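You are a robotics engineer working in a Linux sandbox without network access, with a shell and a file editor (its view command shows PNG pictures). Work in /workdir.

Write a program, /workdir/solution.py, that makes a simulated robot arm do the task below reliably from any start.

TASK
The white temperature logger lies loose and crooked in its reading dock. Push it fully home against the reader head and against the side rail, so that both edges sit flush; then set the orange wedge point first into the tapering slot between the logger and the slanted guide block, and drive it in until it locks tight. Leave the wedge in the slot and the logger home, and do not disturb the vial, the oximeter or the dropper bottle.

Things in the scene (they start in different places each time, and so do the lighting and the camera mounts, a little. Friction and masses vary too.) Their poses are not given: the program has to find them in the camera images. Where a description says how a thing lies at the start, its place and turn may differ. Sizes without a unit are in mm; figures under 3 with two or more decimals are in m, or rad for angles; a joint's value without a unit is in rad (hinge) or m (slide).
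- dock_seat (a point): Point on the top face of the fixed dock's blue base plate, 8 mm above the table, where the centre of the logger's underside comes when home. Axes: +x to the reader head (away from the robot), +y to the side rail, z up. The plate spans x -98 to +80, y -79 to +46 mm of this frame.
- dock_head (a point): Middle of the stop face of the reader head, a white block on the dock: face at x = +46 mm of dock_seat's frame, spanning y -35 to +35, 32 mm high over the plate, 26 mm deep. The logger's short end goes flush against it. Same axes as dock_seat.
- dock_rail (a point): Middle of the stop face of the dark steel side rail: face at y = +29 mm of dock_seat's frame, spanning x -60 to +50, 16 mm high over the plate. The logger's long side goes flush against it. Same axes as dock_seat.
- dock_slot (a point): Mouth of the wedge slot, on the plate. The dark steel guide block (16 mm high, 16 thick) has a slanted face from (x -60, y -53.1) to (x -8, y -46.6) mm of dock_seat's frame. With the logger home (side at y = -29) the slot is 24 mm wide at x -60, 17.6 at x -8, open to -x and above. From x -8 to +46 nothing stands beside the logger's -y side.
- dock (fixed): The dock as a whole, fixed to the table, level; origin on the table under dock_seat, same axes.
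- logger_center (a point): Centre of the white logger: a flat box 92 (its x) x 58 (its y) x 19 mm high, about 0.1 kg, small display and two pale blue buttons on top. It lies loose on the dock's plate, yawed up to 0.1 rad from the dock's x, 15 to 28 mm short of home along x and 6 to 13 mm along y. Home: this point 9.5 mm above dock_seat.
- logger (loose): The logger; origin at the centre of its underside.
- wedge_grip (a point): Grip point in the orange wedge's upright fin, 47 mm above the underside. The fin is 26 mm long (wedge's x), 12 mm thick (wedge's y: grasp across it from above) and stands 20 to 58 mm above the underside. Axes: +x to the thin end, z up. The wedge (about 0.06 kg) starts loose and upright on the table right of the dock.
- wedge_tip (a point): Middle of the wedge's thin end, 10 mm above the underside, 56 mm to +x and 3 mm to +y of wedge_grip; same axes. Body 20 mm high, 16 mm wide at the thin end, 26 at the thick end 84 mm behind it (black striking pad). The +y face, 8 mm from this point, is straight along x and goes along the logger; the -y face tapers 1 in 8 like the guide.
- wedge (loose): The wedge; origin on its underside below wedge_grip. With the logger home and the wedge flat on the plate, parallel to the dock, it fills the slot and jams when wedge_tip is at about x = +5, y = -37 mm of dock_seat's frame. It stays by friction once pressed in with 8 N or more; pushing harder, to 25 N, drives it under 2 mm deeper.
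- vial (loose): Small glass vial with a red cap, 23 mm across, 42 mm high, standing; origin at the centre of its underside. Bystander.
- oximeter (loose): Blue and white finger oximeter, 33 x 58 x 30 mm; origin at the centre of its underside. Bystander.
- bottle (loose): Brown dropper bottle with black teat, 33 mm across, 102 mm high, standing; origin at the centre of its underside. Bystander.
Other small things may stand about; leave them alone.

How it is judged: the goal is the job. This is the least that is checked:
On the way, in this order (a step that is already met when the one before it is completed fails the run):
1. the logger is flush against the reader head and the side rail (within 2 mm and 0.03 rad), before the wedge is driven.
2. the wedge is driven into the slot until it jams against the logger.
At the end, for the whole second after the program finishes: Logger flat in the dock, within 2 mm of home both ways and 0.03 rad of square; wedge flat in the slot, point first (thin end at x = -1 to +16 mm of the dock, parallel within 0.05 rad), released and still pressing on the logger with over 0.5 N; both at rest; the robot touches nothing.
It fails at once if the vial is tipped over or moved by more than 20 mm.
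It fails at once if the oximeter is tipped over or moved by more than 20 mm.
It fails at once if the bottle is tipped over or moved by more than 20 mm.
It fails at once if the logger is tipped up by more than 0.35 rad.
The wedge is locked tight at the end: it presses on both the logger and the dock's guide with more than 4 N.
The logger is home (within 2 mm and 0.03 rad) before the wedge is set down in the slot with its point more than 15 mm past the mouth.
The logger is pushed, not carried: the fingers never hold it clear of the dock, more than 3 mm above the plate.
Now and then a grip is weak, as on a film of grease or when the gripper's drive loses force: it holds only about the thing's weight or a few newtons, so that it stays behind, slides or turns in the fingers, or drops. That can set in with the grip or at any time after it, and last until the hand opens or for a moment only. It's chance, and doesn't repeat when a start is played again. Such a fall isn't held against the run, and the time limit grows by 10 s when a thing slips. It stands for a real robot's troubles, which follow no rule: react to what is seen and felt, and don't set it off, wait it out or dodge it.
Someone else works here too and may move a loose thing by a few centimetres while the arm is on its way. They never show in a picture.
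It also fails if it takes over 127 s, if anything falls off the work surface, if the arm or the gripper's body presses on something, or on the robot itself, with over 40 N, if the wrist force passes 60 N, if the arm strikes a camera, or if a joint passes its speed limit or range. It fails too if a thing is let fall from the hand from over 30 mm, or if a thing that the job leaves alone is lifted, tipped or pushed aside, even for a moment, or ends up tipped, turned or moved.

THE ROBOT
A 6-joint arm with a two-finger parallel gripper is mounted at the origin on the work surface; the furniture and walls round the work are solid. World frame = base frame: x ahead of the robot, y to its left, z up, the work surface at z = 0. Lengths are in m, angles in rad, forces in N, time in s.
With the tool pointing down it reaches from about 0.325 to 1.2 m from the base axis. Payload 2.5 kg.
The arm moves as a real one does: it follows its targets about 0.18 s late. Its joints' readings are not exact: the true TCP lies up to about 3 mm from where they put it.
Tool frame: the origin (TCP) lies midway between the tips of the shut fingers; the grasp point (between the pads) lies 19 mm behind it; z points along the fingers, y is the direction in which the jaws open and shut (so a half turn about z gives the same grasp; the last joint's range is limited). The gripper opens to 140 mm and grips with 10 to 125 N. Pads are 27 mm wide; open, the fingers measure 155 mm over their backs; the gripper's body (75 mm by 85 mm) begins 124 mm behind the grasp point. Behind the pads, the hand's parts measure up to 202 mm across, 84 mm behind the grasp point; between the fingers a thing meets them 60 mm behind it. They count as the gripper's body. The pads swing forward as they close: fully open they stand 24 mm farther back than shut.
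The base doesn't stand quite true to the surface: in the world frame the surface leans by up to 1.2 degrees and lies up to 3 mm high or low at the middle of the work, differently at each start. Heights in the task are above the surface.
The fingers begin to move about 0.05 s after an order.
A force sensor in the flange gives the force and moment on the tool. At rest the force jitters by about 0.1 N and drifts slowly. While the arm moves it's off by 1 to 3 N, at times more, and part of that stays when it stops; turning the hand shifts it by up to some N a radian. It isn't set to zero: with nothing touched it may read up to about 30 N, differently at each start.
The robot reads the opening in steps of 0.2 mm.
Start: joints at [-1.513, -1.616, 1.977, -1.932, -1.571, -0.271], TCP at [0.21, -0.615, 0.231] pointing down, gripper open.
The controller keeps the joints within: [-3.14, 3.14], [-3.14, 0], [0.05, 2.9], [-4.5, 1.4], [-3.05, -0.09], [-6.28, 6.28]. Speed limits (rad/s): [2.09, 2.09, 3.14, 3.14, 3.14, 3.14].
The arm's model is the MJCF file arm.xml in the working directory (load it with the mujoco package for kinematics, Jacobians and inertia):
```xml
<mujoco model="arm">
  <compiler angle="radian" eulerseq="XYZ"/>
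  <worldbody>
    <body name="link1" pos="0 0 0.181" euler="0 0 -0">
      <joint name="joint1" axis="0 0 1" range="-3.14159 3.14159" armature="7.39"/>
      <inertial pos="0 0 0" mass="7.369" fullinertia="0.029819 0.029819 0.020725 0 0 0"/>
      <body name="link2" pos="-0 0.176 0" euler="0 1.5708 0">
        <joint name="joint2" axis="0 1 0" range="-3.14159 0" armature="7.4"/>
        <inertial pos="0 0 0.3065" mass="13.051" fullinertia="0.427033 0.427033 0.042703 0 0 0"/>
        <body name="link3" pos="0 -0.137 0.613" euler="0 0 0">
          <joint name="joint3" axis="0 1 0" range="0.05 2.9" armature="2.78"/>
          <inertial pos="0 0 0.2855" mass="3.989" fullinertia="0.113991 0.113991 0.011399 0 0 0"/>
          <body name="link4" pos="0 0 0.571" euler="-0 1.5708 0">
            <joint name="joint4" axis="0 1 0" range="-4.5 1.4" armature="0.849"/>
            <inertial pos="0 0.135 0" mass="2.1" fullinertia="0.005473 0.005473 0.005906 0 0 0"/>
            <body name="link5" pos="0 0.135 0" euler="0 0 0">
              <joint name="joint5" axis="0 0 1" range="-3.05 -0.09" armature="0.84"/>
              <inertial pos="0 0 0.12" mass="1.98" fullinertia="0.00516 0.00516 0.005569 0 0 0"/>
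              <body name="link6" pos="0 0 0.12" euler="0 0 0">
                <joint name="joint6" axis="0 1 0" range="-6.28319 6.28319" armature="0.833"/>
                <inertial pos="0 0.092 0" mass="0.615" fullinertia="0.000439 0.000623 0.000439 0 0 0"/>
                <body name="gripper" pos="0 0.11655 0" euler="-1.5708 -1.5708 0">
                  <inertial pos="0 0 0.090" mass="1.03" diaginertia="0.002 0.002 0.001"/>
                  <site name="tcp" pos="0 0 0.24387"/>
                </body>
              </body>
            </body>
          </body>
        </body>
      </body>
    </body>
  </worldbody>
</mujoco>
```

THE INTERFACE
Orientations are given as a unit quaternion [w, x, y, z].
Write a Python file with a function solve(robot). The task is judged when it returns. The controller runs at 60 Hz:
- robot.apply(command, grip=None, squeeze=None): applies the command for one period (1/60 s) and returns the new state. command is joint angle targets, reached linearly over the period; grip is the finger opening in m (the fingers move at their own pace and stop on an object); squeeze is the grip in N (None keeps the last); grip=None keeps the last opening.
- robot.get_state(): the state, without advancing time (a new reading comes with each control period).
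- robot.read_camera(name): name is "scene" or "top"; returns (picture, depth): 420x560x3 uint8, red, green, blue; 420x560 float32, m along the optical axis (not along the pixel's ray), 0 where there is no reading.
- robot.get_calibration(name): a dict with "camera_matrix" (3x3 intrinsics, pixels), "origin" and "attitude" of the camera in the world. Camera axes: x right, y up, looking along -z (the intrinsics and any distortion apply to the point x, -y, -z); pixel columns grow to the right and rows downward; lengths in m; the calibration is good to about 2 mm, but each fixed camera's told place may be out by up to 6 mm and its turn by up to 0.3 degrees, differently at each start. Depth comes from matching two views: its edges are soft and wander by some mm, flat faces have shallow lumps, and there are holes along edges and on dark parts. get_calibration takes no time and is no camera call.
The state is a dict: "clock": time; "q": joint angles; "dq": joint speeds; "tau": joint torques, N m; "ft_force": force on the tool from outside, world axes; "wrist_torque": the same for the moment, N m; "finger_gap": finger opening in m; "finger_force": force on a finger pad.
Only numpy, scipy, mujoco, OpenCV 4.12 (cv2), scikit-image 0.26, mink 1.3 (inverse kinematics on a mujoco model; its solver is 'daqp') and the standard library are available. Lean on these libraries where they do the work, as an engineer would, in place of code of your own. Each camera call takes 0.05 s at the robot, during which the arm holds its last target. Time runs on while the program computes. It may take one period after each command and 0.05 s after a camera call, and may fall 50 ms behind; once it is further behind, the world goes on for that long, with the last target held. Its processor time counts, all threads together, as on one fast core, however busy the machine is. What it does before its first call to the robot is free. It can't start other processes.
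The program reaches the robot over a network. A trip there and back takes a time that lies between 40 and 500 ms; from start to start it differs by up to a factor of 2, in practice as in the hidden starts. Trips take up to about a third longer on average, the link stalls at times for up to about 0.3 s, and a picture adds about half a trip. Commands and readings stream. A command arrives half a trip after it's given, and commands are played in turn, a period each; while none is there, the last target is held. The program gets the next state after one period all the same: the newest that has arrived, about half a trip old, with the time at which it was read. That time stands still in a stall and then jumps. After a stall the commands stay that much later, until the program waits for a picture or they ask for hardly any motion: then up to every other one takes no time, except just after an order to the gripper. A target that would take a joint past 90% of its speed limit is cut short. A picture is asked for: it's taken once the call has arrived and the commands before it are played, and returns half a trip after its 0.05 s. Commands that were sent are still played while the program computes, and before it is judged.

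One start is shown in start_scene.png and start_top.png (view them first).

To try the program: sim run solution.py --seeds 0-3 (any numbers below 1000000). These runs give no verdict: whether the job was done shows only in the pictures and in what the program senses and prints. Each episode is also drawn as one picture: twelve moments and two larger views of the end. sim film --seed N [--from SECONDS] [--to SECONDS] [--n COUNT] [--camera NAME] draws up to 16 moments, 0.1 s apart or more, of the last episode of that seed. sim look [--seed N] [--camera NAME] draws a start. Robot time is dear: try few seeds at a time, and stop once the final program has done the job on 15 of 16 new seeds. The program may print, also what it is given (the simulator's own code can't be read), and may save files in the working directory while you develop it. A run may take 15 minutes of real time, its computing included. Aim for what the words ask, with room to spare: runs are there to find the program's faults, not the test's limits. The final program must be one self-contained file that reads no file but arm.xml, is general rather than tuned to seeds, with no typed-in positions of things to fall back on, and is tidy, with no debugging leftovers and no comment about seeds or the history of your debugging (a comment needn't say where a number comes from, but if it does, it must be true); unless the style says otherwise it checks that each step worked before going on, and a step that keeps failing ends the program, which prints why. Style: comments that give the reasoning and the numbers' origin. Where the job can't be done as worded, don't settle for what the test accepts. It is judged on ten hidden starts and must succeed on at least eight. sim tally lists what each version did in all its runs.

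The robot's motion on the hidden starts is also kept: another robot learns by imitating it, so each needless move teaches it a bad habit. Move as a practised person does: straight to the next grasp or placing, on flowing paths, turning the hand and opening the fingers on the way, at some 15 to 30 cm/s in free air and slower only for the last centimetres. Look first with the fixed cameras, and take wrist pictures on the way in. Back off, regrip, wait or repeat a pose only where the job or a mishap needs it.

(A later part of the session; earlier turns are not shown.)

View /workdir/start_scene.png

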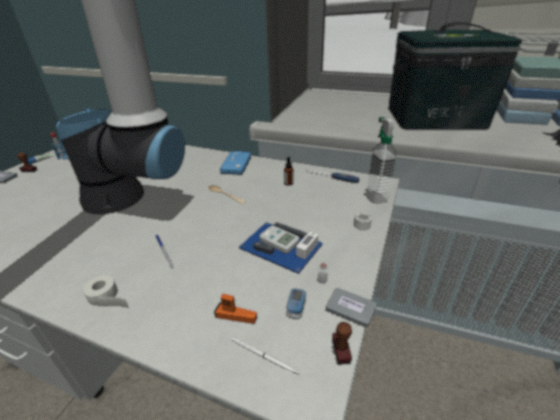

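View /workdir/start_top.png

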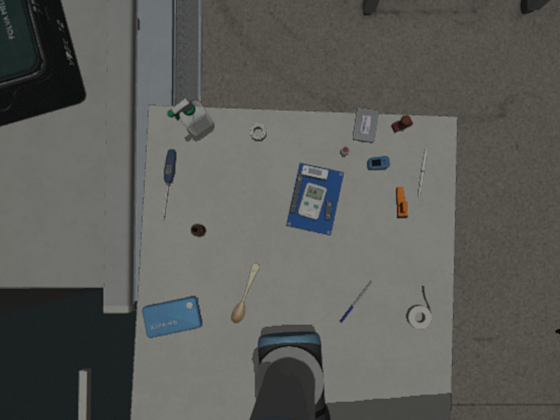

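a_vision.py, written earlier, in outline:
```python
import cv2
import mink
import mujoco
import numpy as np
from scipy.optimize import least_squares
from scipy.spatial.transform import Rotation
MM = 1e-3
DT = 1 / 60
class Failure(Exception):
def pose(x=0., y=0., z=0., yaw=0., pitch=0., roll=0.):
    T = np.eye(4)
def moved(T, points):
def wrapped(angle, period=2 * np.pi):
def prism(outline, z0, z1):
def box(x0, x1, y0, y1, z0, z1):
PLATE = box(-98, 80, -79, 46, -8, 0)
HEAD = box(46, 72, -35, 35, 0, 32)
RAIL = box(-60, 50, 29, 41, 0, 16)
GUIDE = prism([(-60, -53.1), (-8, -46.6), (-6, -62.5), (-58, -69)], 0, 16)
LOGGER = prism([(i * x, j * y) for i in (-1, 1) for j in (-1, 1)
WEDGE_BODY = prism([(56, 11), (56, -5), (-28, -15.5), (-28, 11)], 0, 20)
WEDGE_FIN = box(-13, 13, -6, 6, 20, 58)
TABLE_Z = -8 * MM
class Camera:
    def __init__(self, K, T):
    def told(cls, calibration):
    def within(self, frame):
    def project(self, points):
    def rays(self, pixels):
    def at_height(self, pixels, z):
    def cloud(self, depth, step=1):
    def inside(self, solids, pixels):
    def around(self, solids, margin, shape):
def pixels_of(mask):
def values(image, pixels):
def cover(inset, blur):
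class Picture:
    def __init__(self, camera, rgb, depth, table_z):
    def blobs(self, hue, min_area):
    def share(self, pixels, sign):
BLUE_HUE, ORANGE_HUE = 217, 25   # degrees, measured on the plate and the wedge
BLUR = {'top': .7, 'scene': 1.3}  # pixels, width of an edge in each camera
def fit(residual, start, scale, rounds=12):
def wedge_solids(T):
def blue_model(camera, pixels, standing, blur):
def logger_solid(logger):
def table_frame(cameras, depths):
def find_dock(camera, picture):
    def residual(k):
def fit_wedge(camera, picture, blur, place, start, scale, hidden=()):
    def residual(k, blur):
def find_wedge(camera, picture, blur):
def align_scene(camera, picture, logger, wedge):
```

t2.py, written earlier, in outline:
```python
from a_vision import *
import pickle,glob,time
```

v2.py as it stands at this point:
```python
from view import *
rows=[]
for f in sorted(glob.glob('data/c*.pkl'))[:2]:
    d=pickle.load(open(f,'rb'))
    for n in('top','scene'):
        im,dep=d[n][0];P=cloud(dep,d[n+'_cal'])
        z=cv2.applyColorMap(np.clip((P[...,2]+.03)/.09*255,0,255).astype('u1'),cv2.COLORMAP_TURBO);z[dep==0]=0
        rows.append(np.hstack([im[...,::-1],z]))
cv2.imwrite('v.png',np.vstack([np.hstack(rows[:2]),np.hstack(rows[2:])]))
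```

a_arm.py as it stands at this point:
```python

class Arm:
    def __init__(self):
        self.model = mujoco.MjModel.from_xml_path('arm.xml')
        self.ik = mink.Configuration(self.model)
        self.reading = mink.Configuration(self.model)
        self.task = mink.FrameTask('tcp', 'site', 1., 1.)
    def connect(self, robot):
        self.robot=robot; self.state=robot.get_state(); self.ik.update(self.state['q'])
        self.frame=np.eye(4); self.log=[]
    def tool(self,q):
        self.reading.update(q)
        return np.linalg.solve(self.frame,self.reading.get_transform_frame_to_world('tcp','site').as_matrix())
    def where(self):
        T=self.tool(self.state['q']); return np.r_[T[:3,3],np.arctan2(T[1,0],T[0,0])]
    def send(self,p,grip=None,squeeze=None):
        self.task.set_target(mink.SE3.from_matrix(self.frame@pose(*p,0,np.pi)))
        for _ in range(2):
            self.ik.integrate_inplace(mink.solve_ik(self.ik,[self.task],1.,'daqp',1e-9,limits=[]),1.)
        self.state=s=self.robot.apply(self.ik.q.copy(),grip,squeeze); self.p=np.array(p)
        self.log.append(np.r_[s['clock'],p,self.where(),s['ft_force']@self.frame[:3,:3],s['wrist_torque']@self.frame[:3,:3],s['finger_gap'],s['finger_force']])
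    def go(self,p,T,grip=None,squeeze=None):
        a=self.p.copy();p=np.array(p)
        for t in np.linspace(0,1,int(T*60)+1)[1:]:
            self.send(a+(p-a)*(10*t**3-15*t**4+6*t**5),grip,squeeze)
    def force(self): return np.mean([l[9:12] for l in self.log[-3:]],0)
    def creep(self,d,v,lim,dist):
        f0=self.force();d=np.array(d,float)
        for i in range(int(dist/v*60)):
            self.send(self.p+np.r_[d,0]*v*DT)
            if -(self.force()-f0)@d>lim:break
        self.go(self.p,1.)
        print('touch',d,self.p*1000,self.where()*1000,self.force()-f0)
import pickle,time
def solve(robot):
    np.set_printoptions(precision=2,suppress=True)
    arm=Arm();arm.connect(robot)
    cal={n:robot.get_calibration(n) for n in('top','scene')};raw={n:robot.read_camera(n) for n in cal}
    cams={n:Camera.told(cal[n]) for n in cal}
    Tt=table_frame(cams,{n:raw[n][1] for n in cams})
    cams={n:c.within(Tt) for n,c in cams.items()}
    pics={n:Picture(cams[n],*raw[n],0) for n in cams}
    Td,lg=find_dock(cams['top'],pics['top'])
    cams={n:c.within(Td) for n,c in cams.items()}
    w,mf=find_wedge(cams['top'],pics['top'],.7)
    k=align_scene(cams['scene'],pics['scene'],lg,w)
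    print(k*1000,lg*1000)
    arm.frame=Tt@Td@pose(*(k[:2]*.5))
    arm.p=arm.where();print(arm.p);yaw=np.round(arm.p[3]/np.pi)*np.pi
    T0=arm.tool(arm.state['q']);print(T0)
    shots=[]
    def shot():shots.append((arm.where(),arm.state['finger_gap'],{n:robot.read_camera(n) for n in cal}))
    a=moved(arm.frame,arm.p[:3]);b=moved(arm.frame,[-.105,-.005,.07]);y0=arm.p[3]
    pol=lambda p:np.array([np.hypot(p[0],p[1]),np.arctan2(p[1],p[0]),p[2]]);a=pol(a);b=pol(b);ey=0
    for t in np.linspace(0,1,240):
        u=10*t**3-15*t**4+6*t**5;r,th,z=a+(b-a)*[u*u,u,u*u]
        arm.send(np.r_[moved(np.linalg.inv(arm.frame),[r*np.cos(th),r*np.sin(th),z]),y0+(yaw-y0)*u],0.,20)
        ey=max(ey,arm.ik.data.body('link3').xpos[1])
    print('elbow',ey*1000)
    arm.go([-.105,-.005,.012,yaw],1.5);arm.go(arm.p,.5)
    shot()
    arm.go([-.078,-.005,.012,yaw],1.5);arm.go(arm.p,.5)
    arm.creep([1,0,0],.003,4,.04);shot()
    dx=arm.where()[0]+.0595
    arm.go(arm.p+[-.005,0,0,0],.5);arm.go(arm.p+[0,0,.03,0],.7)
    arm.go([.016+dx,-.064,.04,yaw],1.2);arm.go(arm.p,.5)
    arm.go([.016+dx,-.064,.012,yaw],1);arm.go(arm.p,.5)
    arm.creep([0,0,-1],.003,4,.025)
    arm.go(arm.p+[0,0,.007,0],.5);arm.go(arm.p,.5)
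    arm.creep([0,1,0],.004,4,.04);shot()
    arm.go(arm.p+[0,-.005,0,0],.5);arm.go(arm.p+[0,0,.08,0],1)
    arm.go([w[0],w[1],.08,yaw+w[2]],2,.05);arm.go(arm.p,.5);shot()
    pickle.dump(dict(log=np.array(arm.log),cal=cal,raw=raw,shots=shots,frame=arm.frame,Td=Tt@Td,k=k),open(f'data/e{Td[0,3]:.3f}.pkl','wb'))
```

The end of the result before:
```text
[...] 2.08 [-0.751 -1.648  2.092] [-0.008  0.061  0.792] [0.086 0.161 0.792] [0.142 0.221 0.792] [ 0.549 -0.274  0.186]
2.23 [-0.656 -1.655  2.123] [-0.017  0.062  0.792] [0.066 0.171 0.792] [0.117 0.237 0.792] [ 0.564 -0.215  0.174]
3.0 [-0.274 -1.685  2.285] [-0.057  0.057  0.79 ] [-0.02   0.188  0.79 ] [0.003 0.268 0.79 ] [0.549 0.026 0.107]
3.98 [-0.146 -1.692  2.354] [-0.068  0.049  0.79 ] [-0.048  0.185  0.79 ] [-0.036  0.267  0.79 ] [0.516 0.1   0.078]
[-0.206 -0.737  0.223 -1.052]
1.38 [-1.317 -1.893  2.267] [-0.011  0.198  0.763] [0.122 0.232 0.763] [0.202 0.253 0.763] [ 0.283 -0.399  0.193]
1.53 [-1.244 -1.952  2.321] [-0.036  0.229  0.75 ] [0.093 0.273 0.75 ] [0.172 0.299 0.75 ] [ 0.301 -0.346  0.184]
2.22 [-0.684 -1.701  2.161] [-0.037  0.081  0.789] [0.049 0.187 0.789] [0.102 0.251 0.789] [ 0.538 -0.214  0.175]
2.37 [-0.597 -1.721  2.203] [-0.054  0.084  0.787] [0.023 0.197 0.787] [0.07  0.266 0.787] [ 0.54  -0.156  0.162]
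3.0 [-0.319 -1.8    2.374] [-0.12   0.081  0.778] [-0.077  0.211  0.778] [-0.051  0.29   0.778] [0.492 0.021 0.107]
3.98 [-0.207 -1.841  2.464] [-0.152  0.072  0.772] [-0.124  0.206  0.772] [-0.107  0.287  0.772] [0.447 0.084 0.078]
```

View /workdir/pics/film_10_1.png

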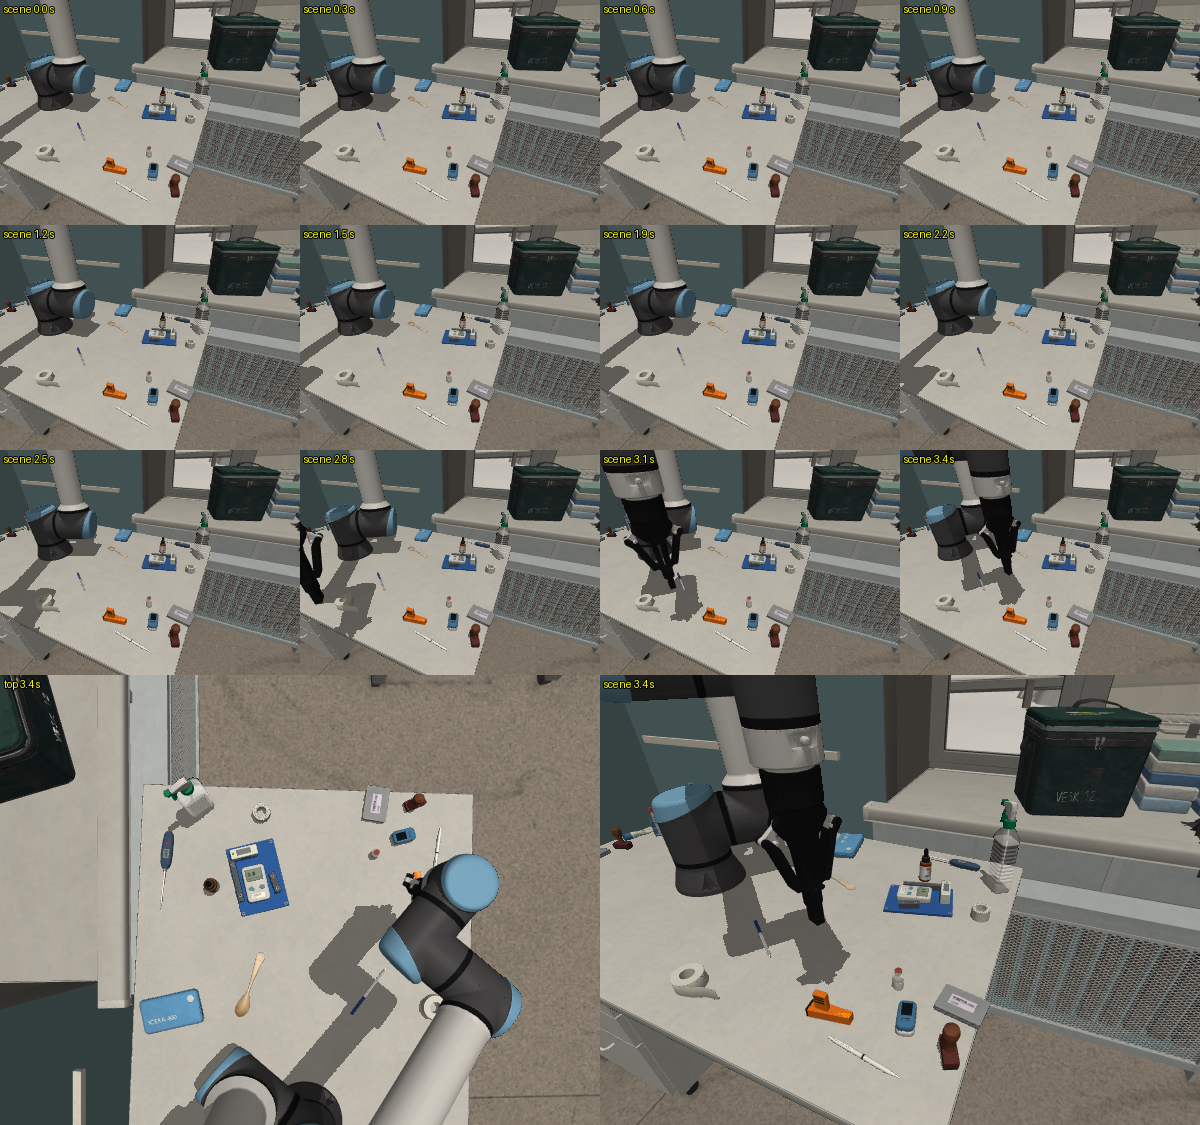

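```bash
cd /workdir; cat > probe.py <<'E'
import numpy as np, mujoco, pickle
def solve(robot):
    np.set_printoptions(precision=3,suppress=True)
    m=mujoco.MjModel.from_xml_path('arm.xml');d=mujoco.MjData(m)
    s=robot.get_state();c=np.array(s['q'][:3]);log=[]
    def send(x):
        nonlocal s,c
        c=np.array(x);s=robot.apply(np.r_[c,-np.pi/2-c[1]-c[2],-1.571,-.271],0.02)
        d.qpos[:]=s['q'];mujoco.mj_forward(m,d)
        log.append(np.r_[s['clock'],c,s['q'][:3],(s['tau']-d.qfrc_bias)[:3]])
    def go(x,T):
        a=c.copy()
        for t in np.linspace(0,1,int(T*60)):send(a+(np.array(x)-a)*(10*t**3-15*t**4+6*t**5))
    def probe(j,v,end):
        n=len(log);a=c.copy()
        while (end-c[j])*v>0:
            x=c.copy();x[j]+=v/60;send(x)
            if len(log)-n>75:
                L=np.array(log[max(n+45,len(log)-120):])[:,7:9];r=L[-4:].mean(0)-np.median(L[:-15],0)
                if abs(r[0])>1.8 or abs(r[1])>3:
                    q=s['q'][:3].copy();print('contact',s['clock'],q,r,flush=True)
                    x=c.copy();x[j]=q[j]-np.sign(v)*.015;go(x,.1);go(x,.6);return True
        print('free',a,c,flush=True)
    go([-.85,-1.571,1.65],2.5)
    hit=probe(0,.04,.05)
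    pickle.dump(np.array(log),open('data/probe.pkl','wb'))
    for q1 in ([-.55,-.7,-.9] if hit else [-.15,-.3,-.45,-.6,-.8]):
        if q1>c[0]:continue
        go([q1,-1.571,1.65],1.2);probe(1,-.012,-1.76)
        pickle.dump(np.array(log),open('data/probe.pkl','wb'))
        go([q1,-1.571,1.65],1)
E
sim run probe.py --seeds 2
```

```text
seed 2: stopped at 12.12 s: the arm or the gripper's body pressed on something with over 40 N (arm upper on the_hand_rub_dispenser_c9) (12.12 s)
  peaks (forces smoothed over 0.04 s; joint_speed as a share of its limit): {'wrist_N': 0.72, 'joint_speed': 0.24}
  printed:
    contact 11.8667 [-0.493 -1.571  1.65 ] [ 1.277 -3.734]
seed 2 drawn, picture: /workdir/pics/film_11_2.png
1 run
```

```bash
cd /workdir; python - <<'E'
s=open('probe.py').read()
s=s[:s.index("    go([-.85")]+"""    for q1,f in ((-.8,-.07),(-.3,.05),(-.05,.11)):
        q2=-np.pi/2+np.arcsin((f+.018)/.613)
        go([c[0],-1.3,1.45],1.5);go([q1,-1.3,1.45],1.5);go([q1,q2,1.45],2)
        probe(1,-.004,q2-.1)
        pickle.dump(np.array(log),open('data/probe.pkl','wb'))
"""
s=s.replace("abs(r[0])>1.8 or abs(r[1])>3","abs(r[1])>2.5").replace("*.015;","*.01;")
open('probe.py','w').write(s)
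E
sim run probe.py --seeds 2
cat > t4.py <<'E'
from a_vision import *
import pickle,glob
np.set_printoptions(precision=3,suppress=True)
for f in sorted(glob.glob('data/c*.pkl')):
    d=pickle.load(open(f,'rb'))
    cams={n:Camera.told(d[n+'_cal']) for n in('top','scene')}
    Tt=table_frame(cams,{n:d[n][0][1] for n in cams})
    P=cams['scene'].within(Tt).cloud(d['scene'][0][1]);w=P[(abs(P[:,0]-.1)<.1)&(P[:,2]>.35)&(P[:,1]>.35)]
    P=cams['top'].within(Tt).cloud(d['top'][0][1]);t=P[(abs(P[:,2])<.02)&(abs(P[:,1])<.1)]
    print(Tt[:3,2],np.median(w[:,1]),np.percentile(t[:,0],99))
E
python t4.py
for s in 10 11 12 13 14 15 16 17 18 19 20 21; do sim look --seed $s --camera top; done
```

```text
seed 2: ran (49.13 s)
  peaks (forces smoothed over 0.04 s; joint_speed as a share of its limit): {'wrist_N': 2.47, 'joint_speed': 0.42}
  printed:
    contact 8.5917 [-0.8   -1.669  1.45 ] [ 0.719 -2.523]
    contact 26.9833 [-0.3   -1.508  1.45 ] [ 1.018 -2.502]
    contact 46.8083 [-0.05  -1.415  1.45 ] [ 0.956 -2.613]
seed 2 drawn, picture: /workdir/pics/film_12_2.png
1 run
[ 0.002 -0.013  1.   ] 0.4718012324870303 0.8310232175264886
[-0.02  -0.002  1.   ] 0.47336124508870114 0.8291497525245054
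[ 0.016 -0.002  1.   ] 0.47300863042276875 0.8237076494348842
[-0.005 -0.017  1.   ] 0.48743604241857863 0.8313770707374997
picture: /workdir/pics/look_2.png
picture: /workdir/pics/look_3.png
picture: /workdir/pics/look_4.png
picture: /workdir/pics/look_5.png
picture: /workdir/pics/look_6.png
picture: /workdir/pics/look_7.png
picture: /workdir/pics/look_8.png
picture: /workdir/pics/look_9.png
picture: /workdir/pics/look_10.png
picture: /workdir/pics/look_11.png
picture: /workdir/pics/look_12.png
picture: /workdir/pics/look_13.png
```

```bash
cd /workdir; python -c "
import cv2,numpy as np
I=[cv2.imread(f'pics/look_{i}.png') for i in range(2,14)];print(I[0].shape)
I=[cv2.resize(i,(560,420))[80:350,120:480] for i in I]
cv2.imwrite('v.png',cv2.resize(np.vstack([np.hstack(I[k:k+4]) for k in (0,4,8)]),None,fx=1.3,fy=1.3))"
```

View /workdir/v.png

```text
(420, 560, 3)
```

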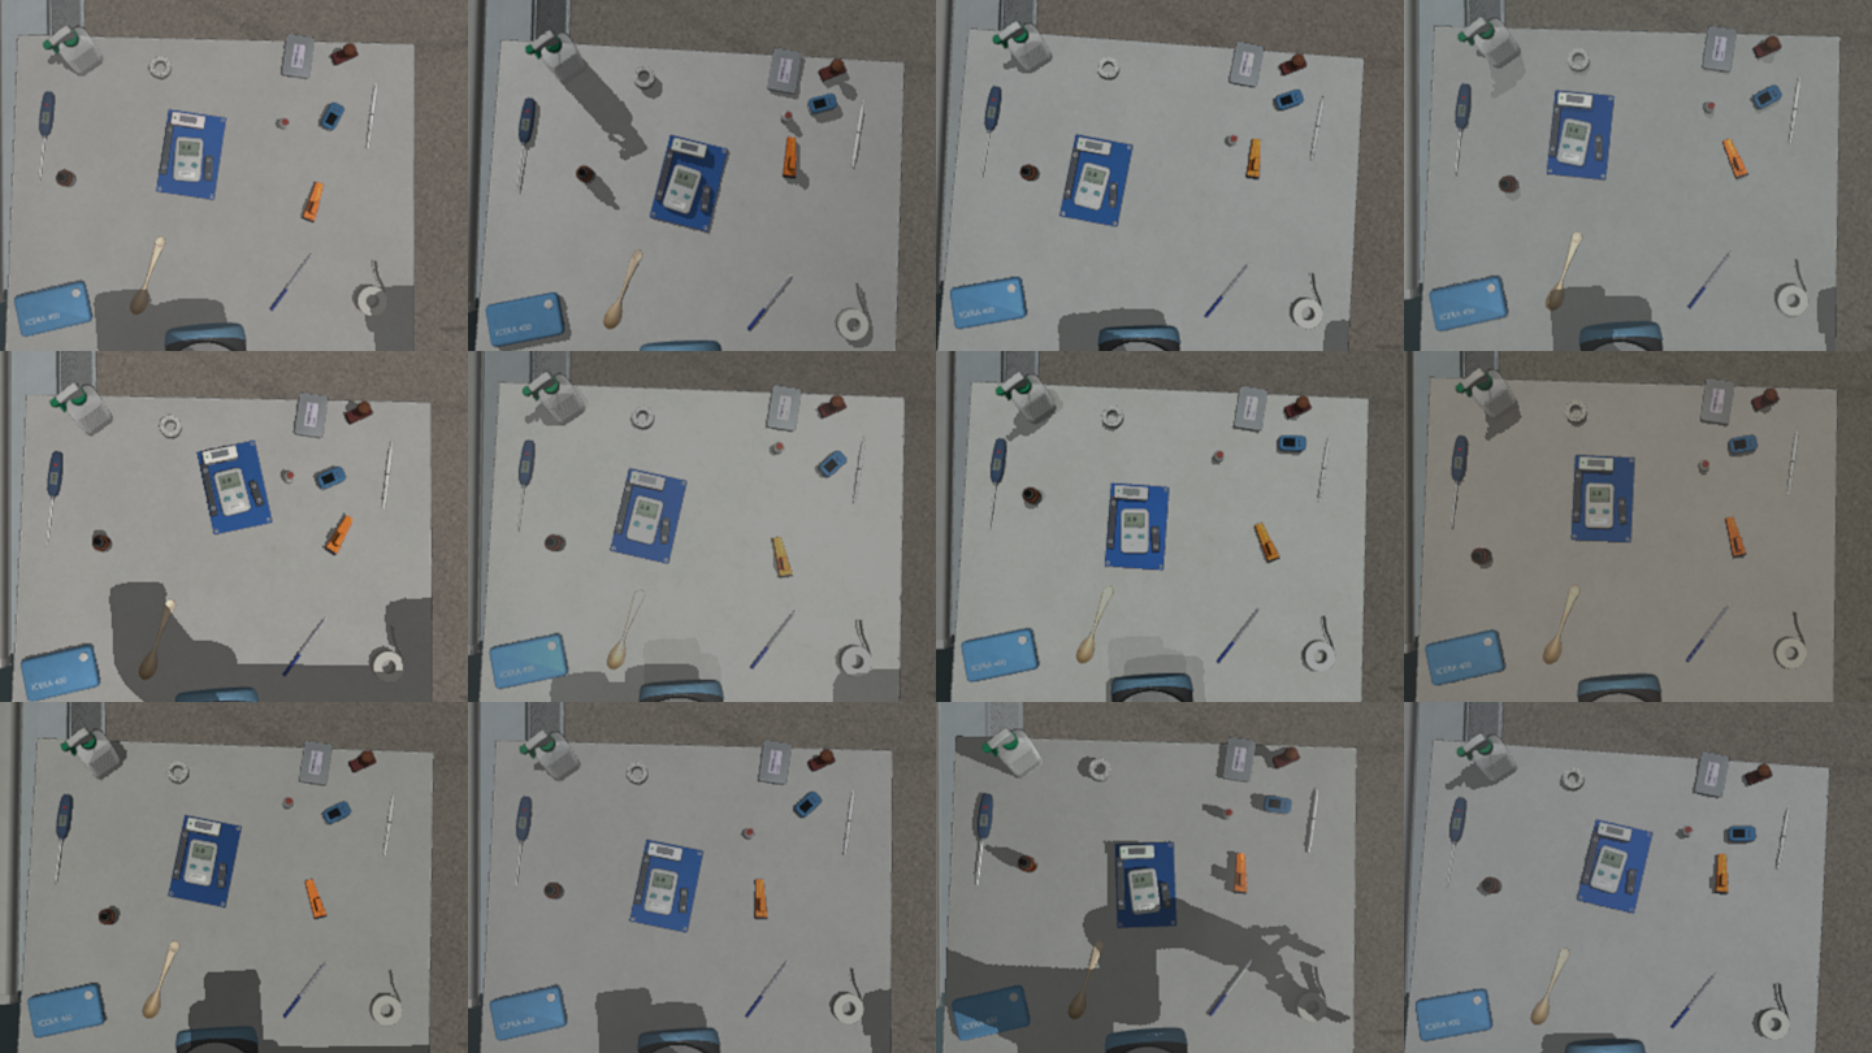

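```bash
cd /workdir; cat > t5.py <<'E'
exec(open('exp.py').read())
np.set_printoptions(precision=2,suppress=True,linewidth=200)
a=Arm()
def clear(T):
    a.ik.update(np.array([-.4,-1.5,2.1,-2,-1.57,-.2]));a.task.set_target(mink.SE3.from_matrix(T))
    for _ in range(12):a.ik.integrate_inplace(mink.solve_ik(a.ik,[a.task],1.,'daqp',1e-4,limits=[]),1.)
    q=a.ik.q;return .613*np.cos(q[1])-(.031*np.cos(q[0])+.239*np.sin(q[0])+.079),q
for D in [(.53,.15,.25),(.53,.15,-.25),(.54,.05,0),(.54,-.06,.2),(.59,.05,0),(.64,.15,.25),(.64,-.05,0)]:
  for p in[(-.1,-.005,.01),(-.1,-.005,.05),(-.1,-.04,.07),(.015,-.04,.05)]:
    for t in np.arange(0,60):
        c,q=clear(pose(D[0],D[1],.008,D[2])@pose(*p,0,np.radians(t),np.pi))
        if c>.02:break
    print(D,p,t,q,a.ik.data.body('gripper').xpos)
for p in[(.5,-.19,.1),(.5,-.3,.1),(.6,-.2,.1)]:print(clear(pose(*p,0,0,np.pi)))
E
python t5.py
```

```text
(0.53, 0.15, 0.25) (-0.1, -0.005, 0.01) 36 [-0.   -1.35  2.13 -1.74 -1.72 -0.21] [0.57 0.16 0.22]
(0.53, 0.15, 0.25) (-0.1, -0.005, 0.05) 40 [ 0.01 -1.35  2.06 -1.59 -1.73 -0.19] [0.59 0.16 0.24]
(0.53, 0.15, 0.25) (-0.1, -0.04, 0.07) 41 [-0.04 -1.37  2.03 -1.55 -1.76 -0.22] [0.6  0.13 0.26]
(0.53, 0.15, 0.25) (0.015, -0.04, 0.05) 24 [-0.03 -1.36  2.01 -1.82 -1.68 -0.26] [0.65 0.14 0.28]
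(0.53, 0.15, -0.25) (-0.1, -0.005, 0.01) 35 [-0.09 -1.38  2.16 -1.75 -1.48  0.13] [0.57 0.14 0.22]
(0.53, 0.15, -0.25) (-0.1, -0.005, 0.05) 39 [-0.09 -1.39  2.1  -1.6  -1.47  0.12] [0.58 0.13 0.25]
(0.53, 0.15, -0.25) (-0.1, -0.04, 0.07) 41 [-0.15 -1.41  2.09 -1.53 -1.51  0.08] [0.58 0.1  0.26]
(0.53, 0.15, -0.25) (0.015, -0.04, 0.05) 24 [-0.15 -1.41  2.07 -1.81 -1.53  0.09] [0.63 0.08 0.28]
(0.54, 0.05, 0) (-0.1, -0.005, 0.01) 30 [-0.21 -1.43  2.21 -1.83 -1.68 -0.18] [0.56 0.05 0.23]
(0.54, 0.05, 0) (-0.1, -0.005, 0.05) 35 [-0.2  -1.43  2.12 -1.67 -1.69 -0.17] [0.58 0.05 0.26]
(0.54, 0.05, 0) (-0.1, -0.04, 0.07) 35 [-0.26 -1.45  2.11 -1.63 -1.72 -0.21] [0.58 0.01 0.28]
(0.54, 0.05, 0) (0.015, -0.04, 0.05) 17 [-0.25 -1.45  2.12 -1.95 -1.64 -0.24] [0.63 0.01 0.29]
(0.54, -0.06, 0.2) (-0.1, -0.005, 0.01) 22 [-0.41 -1.52  2.3  -2.03 -1.79 -0.57] [ 0.53 -0.07  0.24]
(0.54, -0.06, 0.2) (-0.1, -0.005, 0.05) 29 [-0.37 -1.5   2.2  -1.83 -1.83 -0.51] [ 0.56 -0.06  0.27]
(0.54, -0.06, 0.2) (-0.1, -0.04, 0.07) 28 [-0.42 -1.51  2.17 -1.82 -1.85 -0.56] [ 0.56 -0.1   0.29]
(0.54, -0.06, 0.2) (0.015, -0.04, 0.05) 7 [-0.43 -1.52  2.22 -2.17 -1.64 -0.63] [ 0.59 -0.09  0.3 ]
(0.59, 0.05, 0) (-0.1, -0.005, 0.01) 23 [-0.21 -1.44  2.19 -1.94 -1.65 -0.19] [0.59 0.05 0.24]
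(0.59, 0.05, 0) (-0.1, -0.005, 0.05) 28 [-0.2  -1.43  2.11 -1.76 -1.66 -0.18] [0.6  0.05 0.27]
(0.59, 0.05, 0) (-0.1, -0.04, 0.07) 28 [-0.25 -1.46  2.09 -1.73 -1.69 -0.22] [0.6  0.01 0.29]
(0.59, 0.05, 0) (0.015, -0.04, 0.05) 9 [-0.25 -1.45  2.13 -2.09 -1.61 -0.25] [0.64 0.01 0.3 ]
(0.64, 0.15, 0.25) (-0.1, -0.005, 0.01) 20 [-0.03 -1.37  2.11 -1.98 -1.67 -0.27] [0.63 0.14 0.25]
(0.64, 0.15, 0.25) (-0.1, -0.005, 0.05) 25 [-0.02 -1.36  2.02 -1.8  -1.69 -0.25] [0.64 0.15 0.28]
(0.64, 0.15, 0.25) (-0.1, -0.04, 0.07) 25 [-0.07 -1.38  2.   -1.77 -1.7  -0.29] [0.65 0.11 0.3 ]
(0.64, 0.15, 0.25) (0.015, -0.04, 0.05) 4 [-0.08 -1.39  2.06 -2.18 -1.59 -0.33] [0.68 0.12 0.3 ]
(0.64, -0.05, 0) (-0.1, -0.005, 0.01) 7 [-0.4  -1.51  2.3  -2.24 -1.62 -0.39] [ 0.57 -0.06  0.26]
(0.64, -0.05, 0) (-0.1, -0.005, 0.05) 14 [-0.37 -1.5   2.18 -2.02 -1.66 -0.36] [ 0.6  -0.05  0.29]
(0.64, -0.05, 0) (-0.1, -0.04, 0.07) 14 [-0.42 -1.52  2.15 -1.98 -1.67 -0.41] [ 0.6  -0.09  0.31]
(0.64, -0.05, 0) (0.015, -0.04, 0.05) 0 [-0.4  -1.44  2.14 -2.28 -1.57 -0.4 ] [ 0.65 -0.09  0.3 ]
(np.float64(-0.03137244215799777), array([-0.69, -1.7 ,  2.32, -2.18, -1.57, -0.69]))
(np.float64(0.05156629180667466), array([-0.84, -1.62,  2.24, -2.19, -1.57, -0.84]))
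(np.float64(0.054737163537262), array([-0.6 , -1.53,  2.15, -2.19, -1.57, -0.6 ]))
```

```bash
cd /workdir; python - <<'E'
s=open('a_arm.py').read()
s=s.replace("pose(*p,0,np.pi)","pose(*p,self.lean,np.pi)").replace("self.log=[]","self.log=[];self.lean=0")
s=s.replace("        arm.send(np.r_[moved","        arm.lean=.56*min(1,1.4*u)\n        arm.send(np.r_[moved")
s=s.replace("ey=max(ey,arm.ik.data.body('link3').xpos[1])","q=arm.ik.q;ey=min(ey,.613*np.cos(q[1])-(.031*np.cos(q[0])+.239*np.sin(q[0])+.079))").replace("ey=0","ey=1")
s=s.replace("-.005,.07]","-.005,.06]").replace("-.105,-.005,.012","-.105,-.005,.014").replace("-.078,-.005,.012","-.078,-.005,.014").replace(".0595",".065").replace(".016+dx",".008+dx").replace("-.064,.012","-.064,.014").replace(".003,4",".002,4").replace(".004,4",".003,4")
s=s.replace("    arm.go([w[0],w[1],.08,yaw+w[2]],2,.05);arm.go(arm.p,.5);shot()","""    g=moved(pose(w[0],w[1],TABLE_Z,w[2]),[-.007,0,.034])
    arm.go([g[0]+dx,g[1]+dy,.08,yaw+w[2]],2,.05);arm.go(arm.p,.5);shot()
    arm.go([g[0]+dx,g[1]+dy,g[2]+dz,yaw+w[2]],1.2);arm.go(arm.p,.3);shot();arm.go(arm.p,1.2,0,40);shot()
    arm.go(arm.p+[0,0,.055,0],1);arm.go([-.1-.007+dx,-.04+dy,.034+.025+dz,yaw],2);arm.go(arm.p,.3);shot()
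    arm.go(arm.p+[0,0,-.02,0],1.5);arm.go(arm.p,.3);arm.creep([0,0,-1],.002,3,.012);arm.go(arm.p+[0,0,.001,0],.3);shot()
    arm.go(arm.p+[.04,0,0,0],2.5);arm.go(arm.p,.3,0,80);arm.creep([1,0,0],.002,10,.02);shot()
    arm.go(arm.p,1,.04);arm.go(arm.p+[0,0,.05,0],1);arm.go(arm.p,.3);shot()""")
s=s.replace("    arm.go(arm.p+[0,0,.007,0],.5)","    dz=arm.where()[2]-.0072\n    arm.go(arm.p+[0,0,.007,0],.5)").replace("    arm.go(arm.p+[0,-.005,0,0],.5);arm.go(arm.p+[0,0,.08,0],1)","    dy=arm.where()[1]+.0365\n    arm.go(arm.p+[0,-.005,0,0],.5);arm.go(arm.p+[0,0,.06,0],1)")
s=s.replace("for n in cal}))\n","for n in cal}));dump()\n")
i=s.index("    pickle.dump(");d=s[i:].strip();s=s[:i];s=s.replace("    shots=[]\n","    shots=[]\n    def dump():"+d+"\n")
open('a_arm.py','w').write(s)
E
cat a_vision.py a_arm.py > exp.py; sim run exp.py --seeds 0
```

```text
seed 0: ran (76.58 s)
  peaks (forces smoothed over 0.04 s; joint_speed as a share of its limit): {'wrist_N': 28.64, 'joint_speed': 0.27}
  printed:
    [-12.96  10.35  -3.51 -19.35] [-17.79  -6.93  51.23]
    [-0.24 -0.66  0.23 -1.  ]
    [[ 0.54 -0.84  0.   -0.24]
     [-0.84 -0.54 -0.01 -0.66]
     [ 0.01  0.   -1.    0.23]
     [ 0.    0.    0.    1.  ]]
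    elbow 78.28304547925518
    touch [1. 0. 0.] [-62.13  -5.    14.     0.  ] [-63.41  -4.98  13.82   0.1 ] [-8.88 -1.14  2.94]
    touch [ 0.  0. -1.] [  9.59 -64.     5.67   0.  ] [  9.72 -64.04   6.39   0.02] [-3.63  0.76 17.23]
    touch [0. 1. 0.] [  9.59 -41.7   12.67   0.  ] [  9.57 -42.92  12.72  -0.69] [ -1.65 -15.7    0.16]
    touch [ 0.  0. -1.] [-105.41  -46.42   31.85    0.  ] [-105.14  -46.87   32.75   -0.31] [-5.25  0.6  25.34]
    touch [1. 0. 0.] [-52.34 -46.42  32.85   0.  ] [-54.09 -47.    33.16  -0.08] [-16.12  -2.01   6.97]
seed 0 drawn, picture: /workdir/pics/film_13_0.png
1 run
```

```bash
cd /workdir; cat > t6.py <<'E'
from t2 import *
import sys
d=pickle.load(open(sorted(glob.glob('data/e*'))[0],'rb'))
L=d['log'];np.set_printoptions(precision=2,suppress=True,linewidth=200)
def plot(L,f='w.png'):
  W=1900;im=np.full((1000,W,3),255,'u1');t=np.arange(len(L))/len(L)*W
  cols=[(0,0,255),(0,150,0),(255,0,0)]
  for k,(a,s) in enumerate([(L[:,9:12]-L[0,9:12],7),((L[:,1:4]-L[:,5:8])*1000,60)]):
    for g in range(-4,5):cv2.line(im,(0,250+500*k+g*int(s*(5 if k==0 else 1))),(W,250+500*k+g*int(s*(5 if k==0 else 1))),(220,)*3)
    for j in range(3):cv2.polylines(im,[np.c_[t,250+500*k-np.clip(a[:,j]*s,-250,250)].astype('i4')],False,cols[j])
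  for i in range(0,len(L),180):cv2.putText(im,'%.0f'%L[i,0],(int(t[i]),500),0,.5,0)
  cv2.imwrite(f,im)
plot(L[300:])
cams={n:Camera.told(d['cal'][n]).within(d['Td']) for n in d['cal']};cams['scene']=cams['scene'].within(pose(*d['k']))
T=[]
for p,g,r in d['shots']:
    print(p*1000,g)
    c=cams['scene'].project(np.array([[p[0],p[1],.03]]))[0].astype(int)
    T.append(cv2.resize(r['scene'][0][c[1]-55:c[1]+45,c[0]-45:c[0]+65,::-1],None,fx=4,fy=4,interpolation=cv2.INTER_CUBIC))
T+=[cv2.resize(d['shots'][i][2]['top'][0][60:360,150:480,::-1],(440,400)) for i in (3,9)]
cv2.imwrite('v.png',np.vstack([np.hstack(T[i:i+4]) for i in(0,4,8)]))
print(L[::120,[0,15,16]]*[1,1000,1])
E
python t6.py
```

View /workdir/v.png

View /workdir/w.png

View /workdir/pics/film_13_0.png

```text
[-105.02   -5.01   14.11   -0.02] 0.0
[-63.41  -4.98  13.82   0.1 ] 0.0
[  9.57 -42.92  12.72  -0.69] -0.0
[ -43.63 -191.23   79.98 -302.31] 0.049984
[ -43.73 -191.4    29.13 -302.69] 0.049984
[ -43.57 -191.47   25.29 -302.69] 0.010208
[-103.68  -50.52   58.79   -8.63] 0.010208
[-105.12  -46.88   32.76   -0.34] 0.010384
[-54.09 -47.    33.16  -0.08] 0.008448
[-52.2  -46.43  79.47  -0.03] 0.039952
[[  0.83 139.92   0.  ]
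 [  2.83   0.     0.  ]
 [  4.83   0.     0.  ]
 [  7.76   0.     0.  ]
 [  9.76   0.     0.12]
 [ 11.76   0.     0.12]
 [ 13.77   0.     0.12]
 [ 15.77   0.     0.12]
 [ 17.74   0.     2.63]
 [ 20.7    0.     0.  ]
 [ 22.73   0.     0.  ]
 [ 24.73   0.     0.  ]
 [ 26.73   0.     0.  ]
 [ 28.7    0.     8.44]
 [ 30.69   0.     0.  ]
 [ 32.73   0.     0.  ]
 [ 34.73  -0.     0.13]
 [ 36.67  -0.     0.15]
 [ 39.64  -0.     7.83]
 [ 41.69  49.81   0.  ]
 [ 44.67  49.98   0.  ]
 [ 47.59  10.21  39.91]
 [ 50.49  10.21  39.64]
 [ 53.52  10.21  39.64]
 [ 55.51  10.21  39.78]
 [ 57.51  10.21  39.8 ]
 [ 59.51  10.38  41.68]
 [ 62.39  10.21  39.95]
 [ 64.41   8.45  79.95]
 [ 66.4    8.45  79.93]
 [ 68.4    8.45  79.95]
 [ 70.41   8.45  80.1 ]
 [ 73.35  39.95   0.  ]]
```

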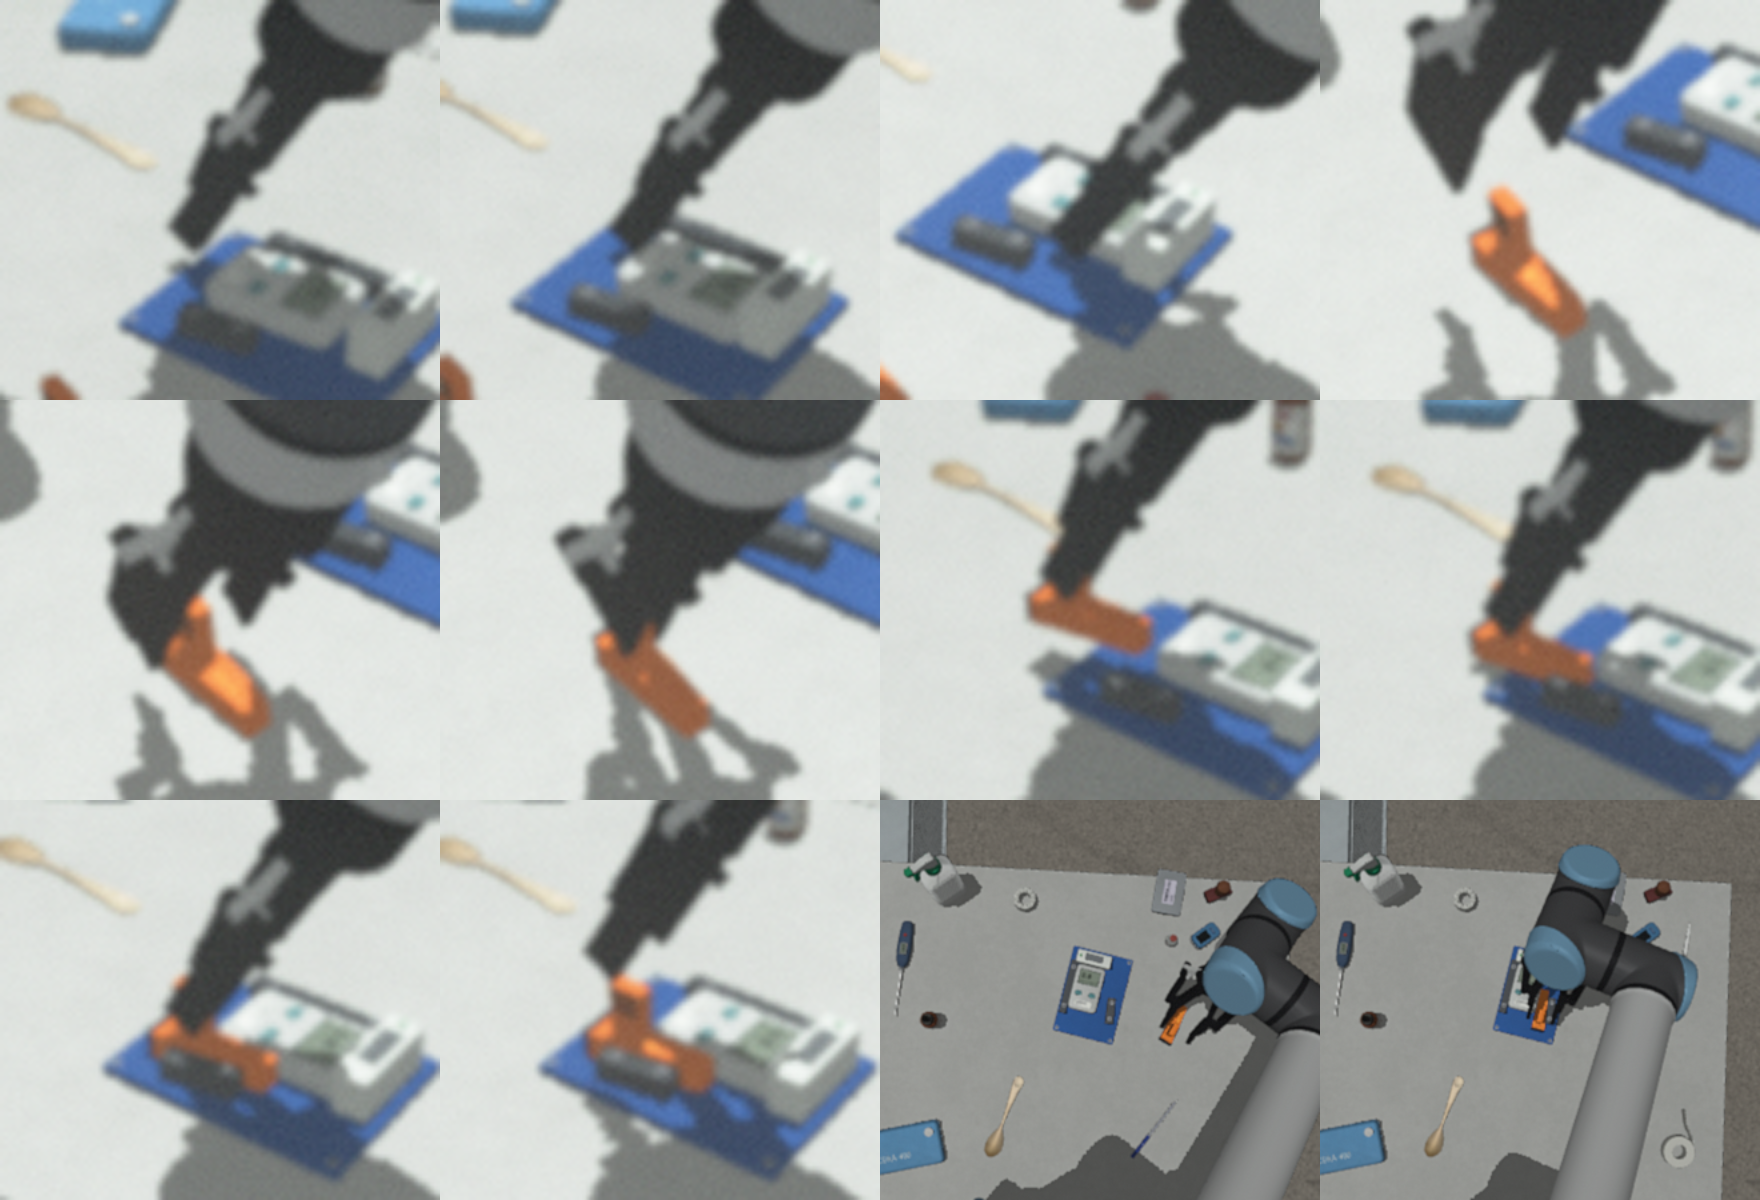

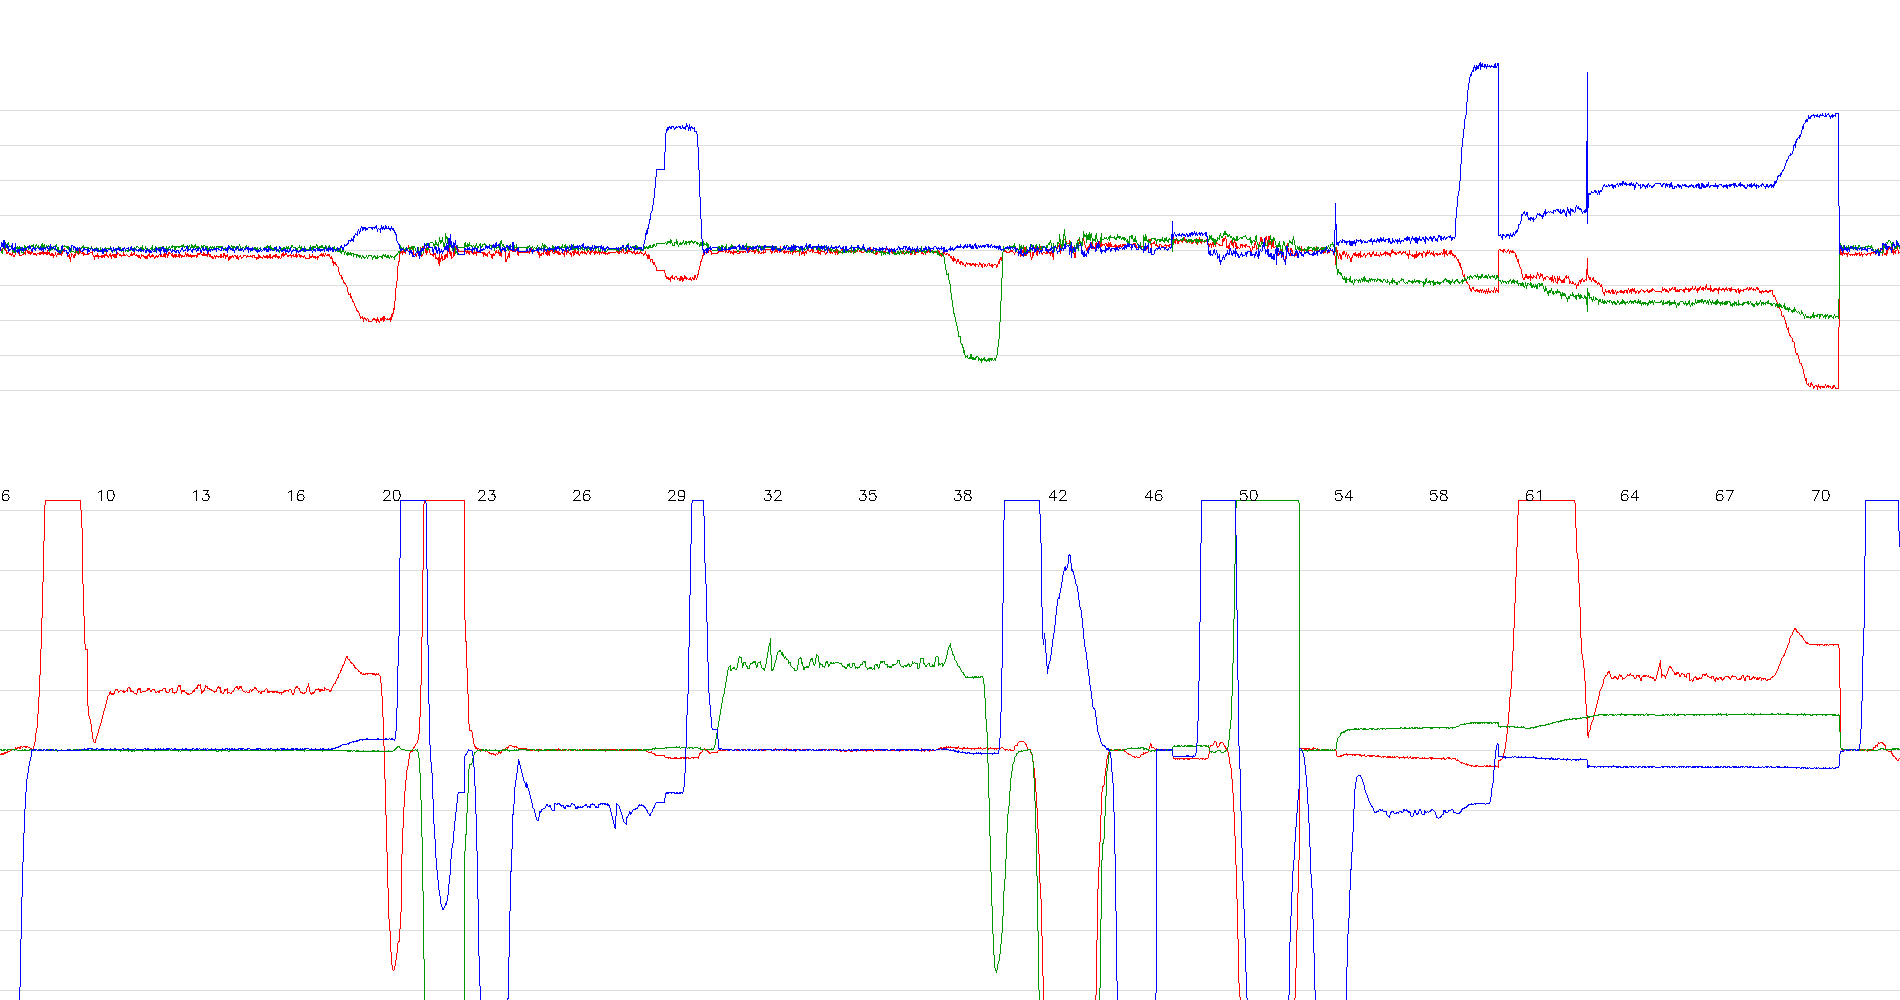

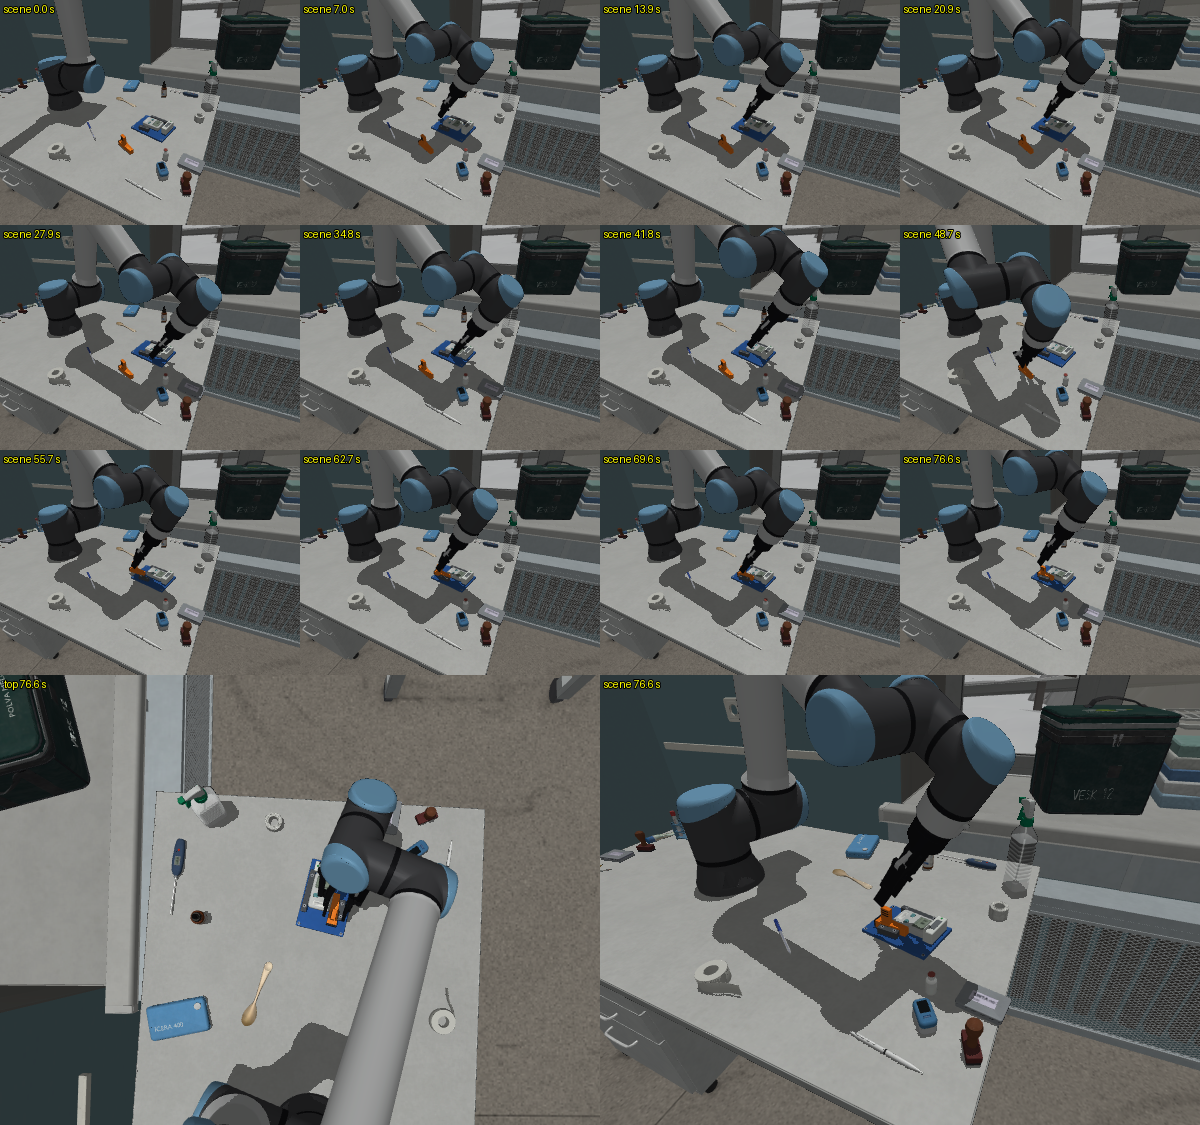

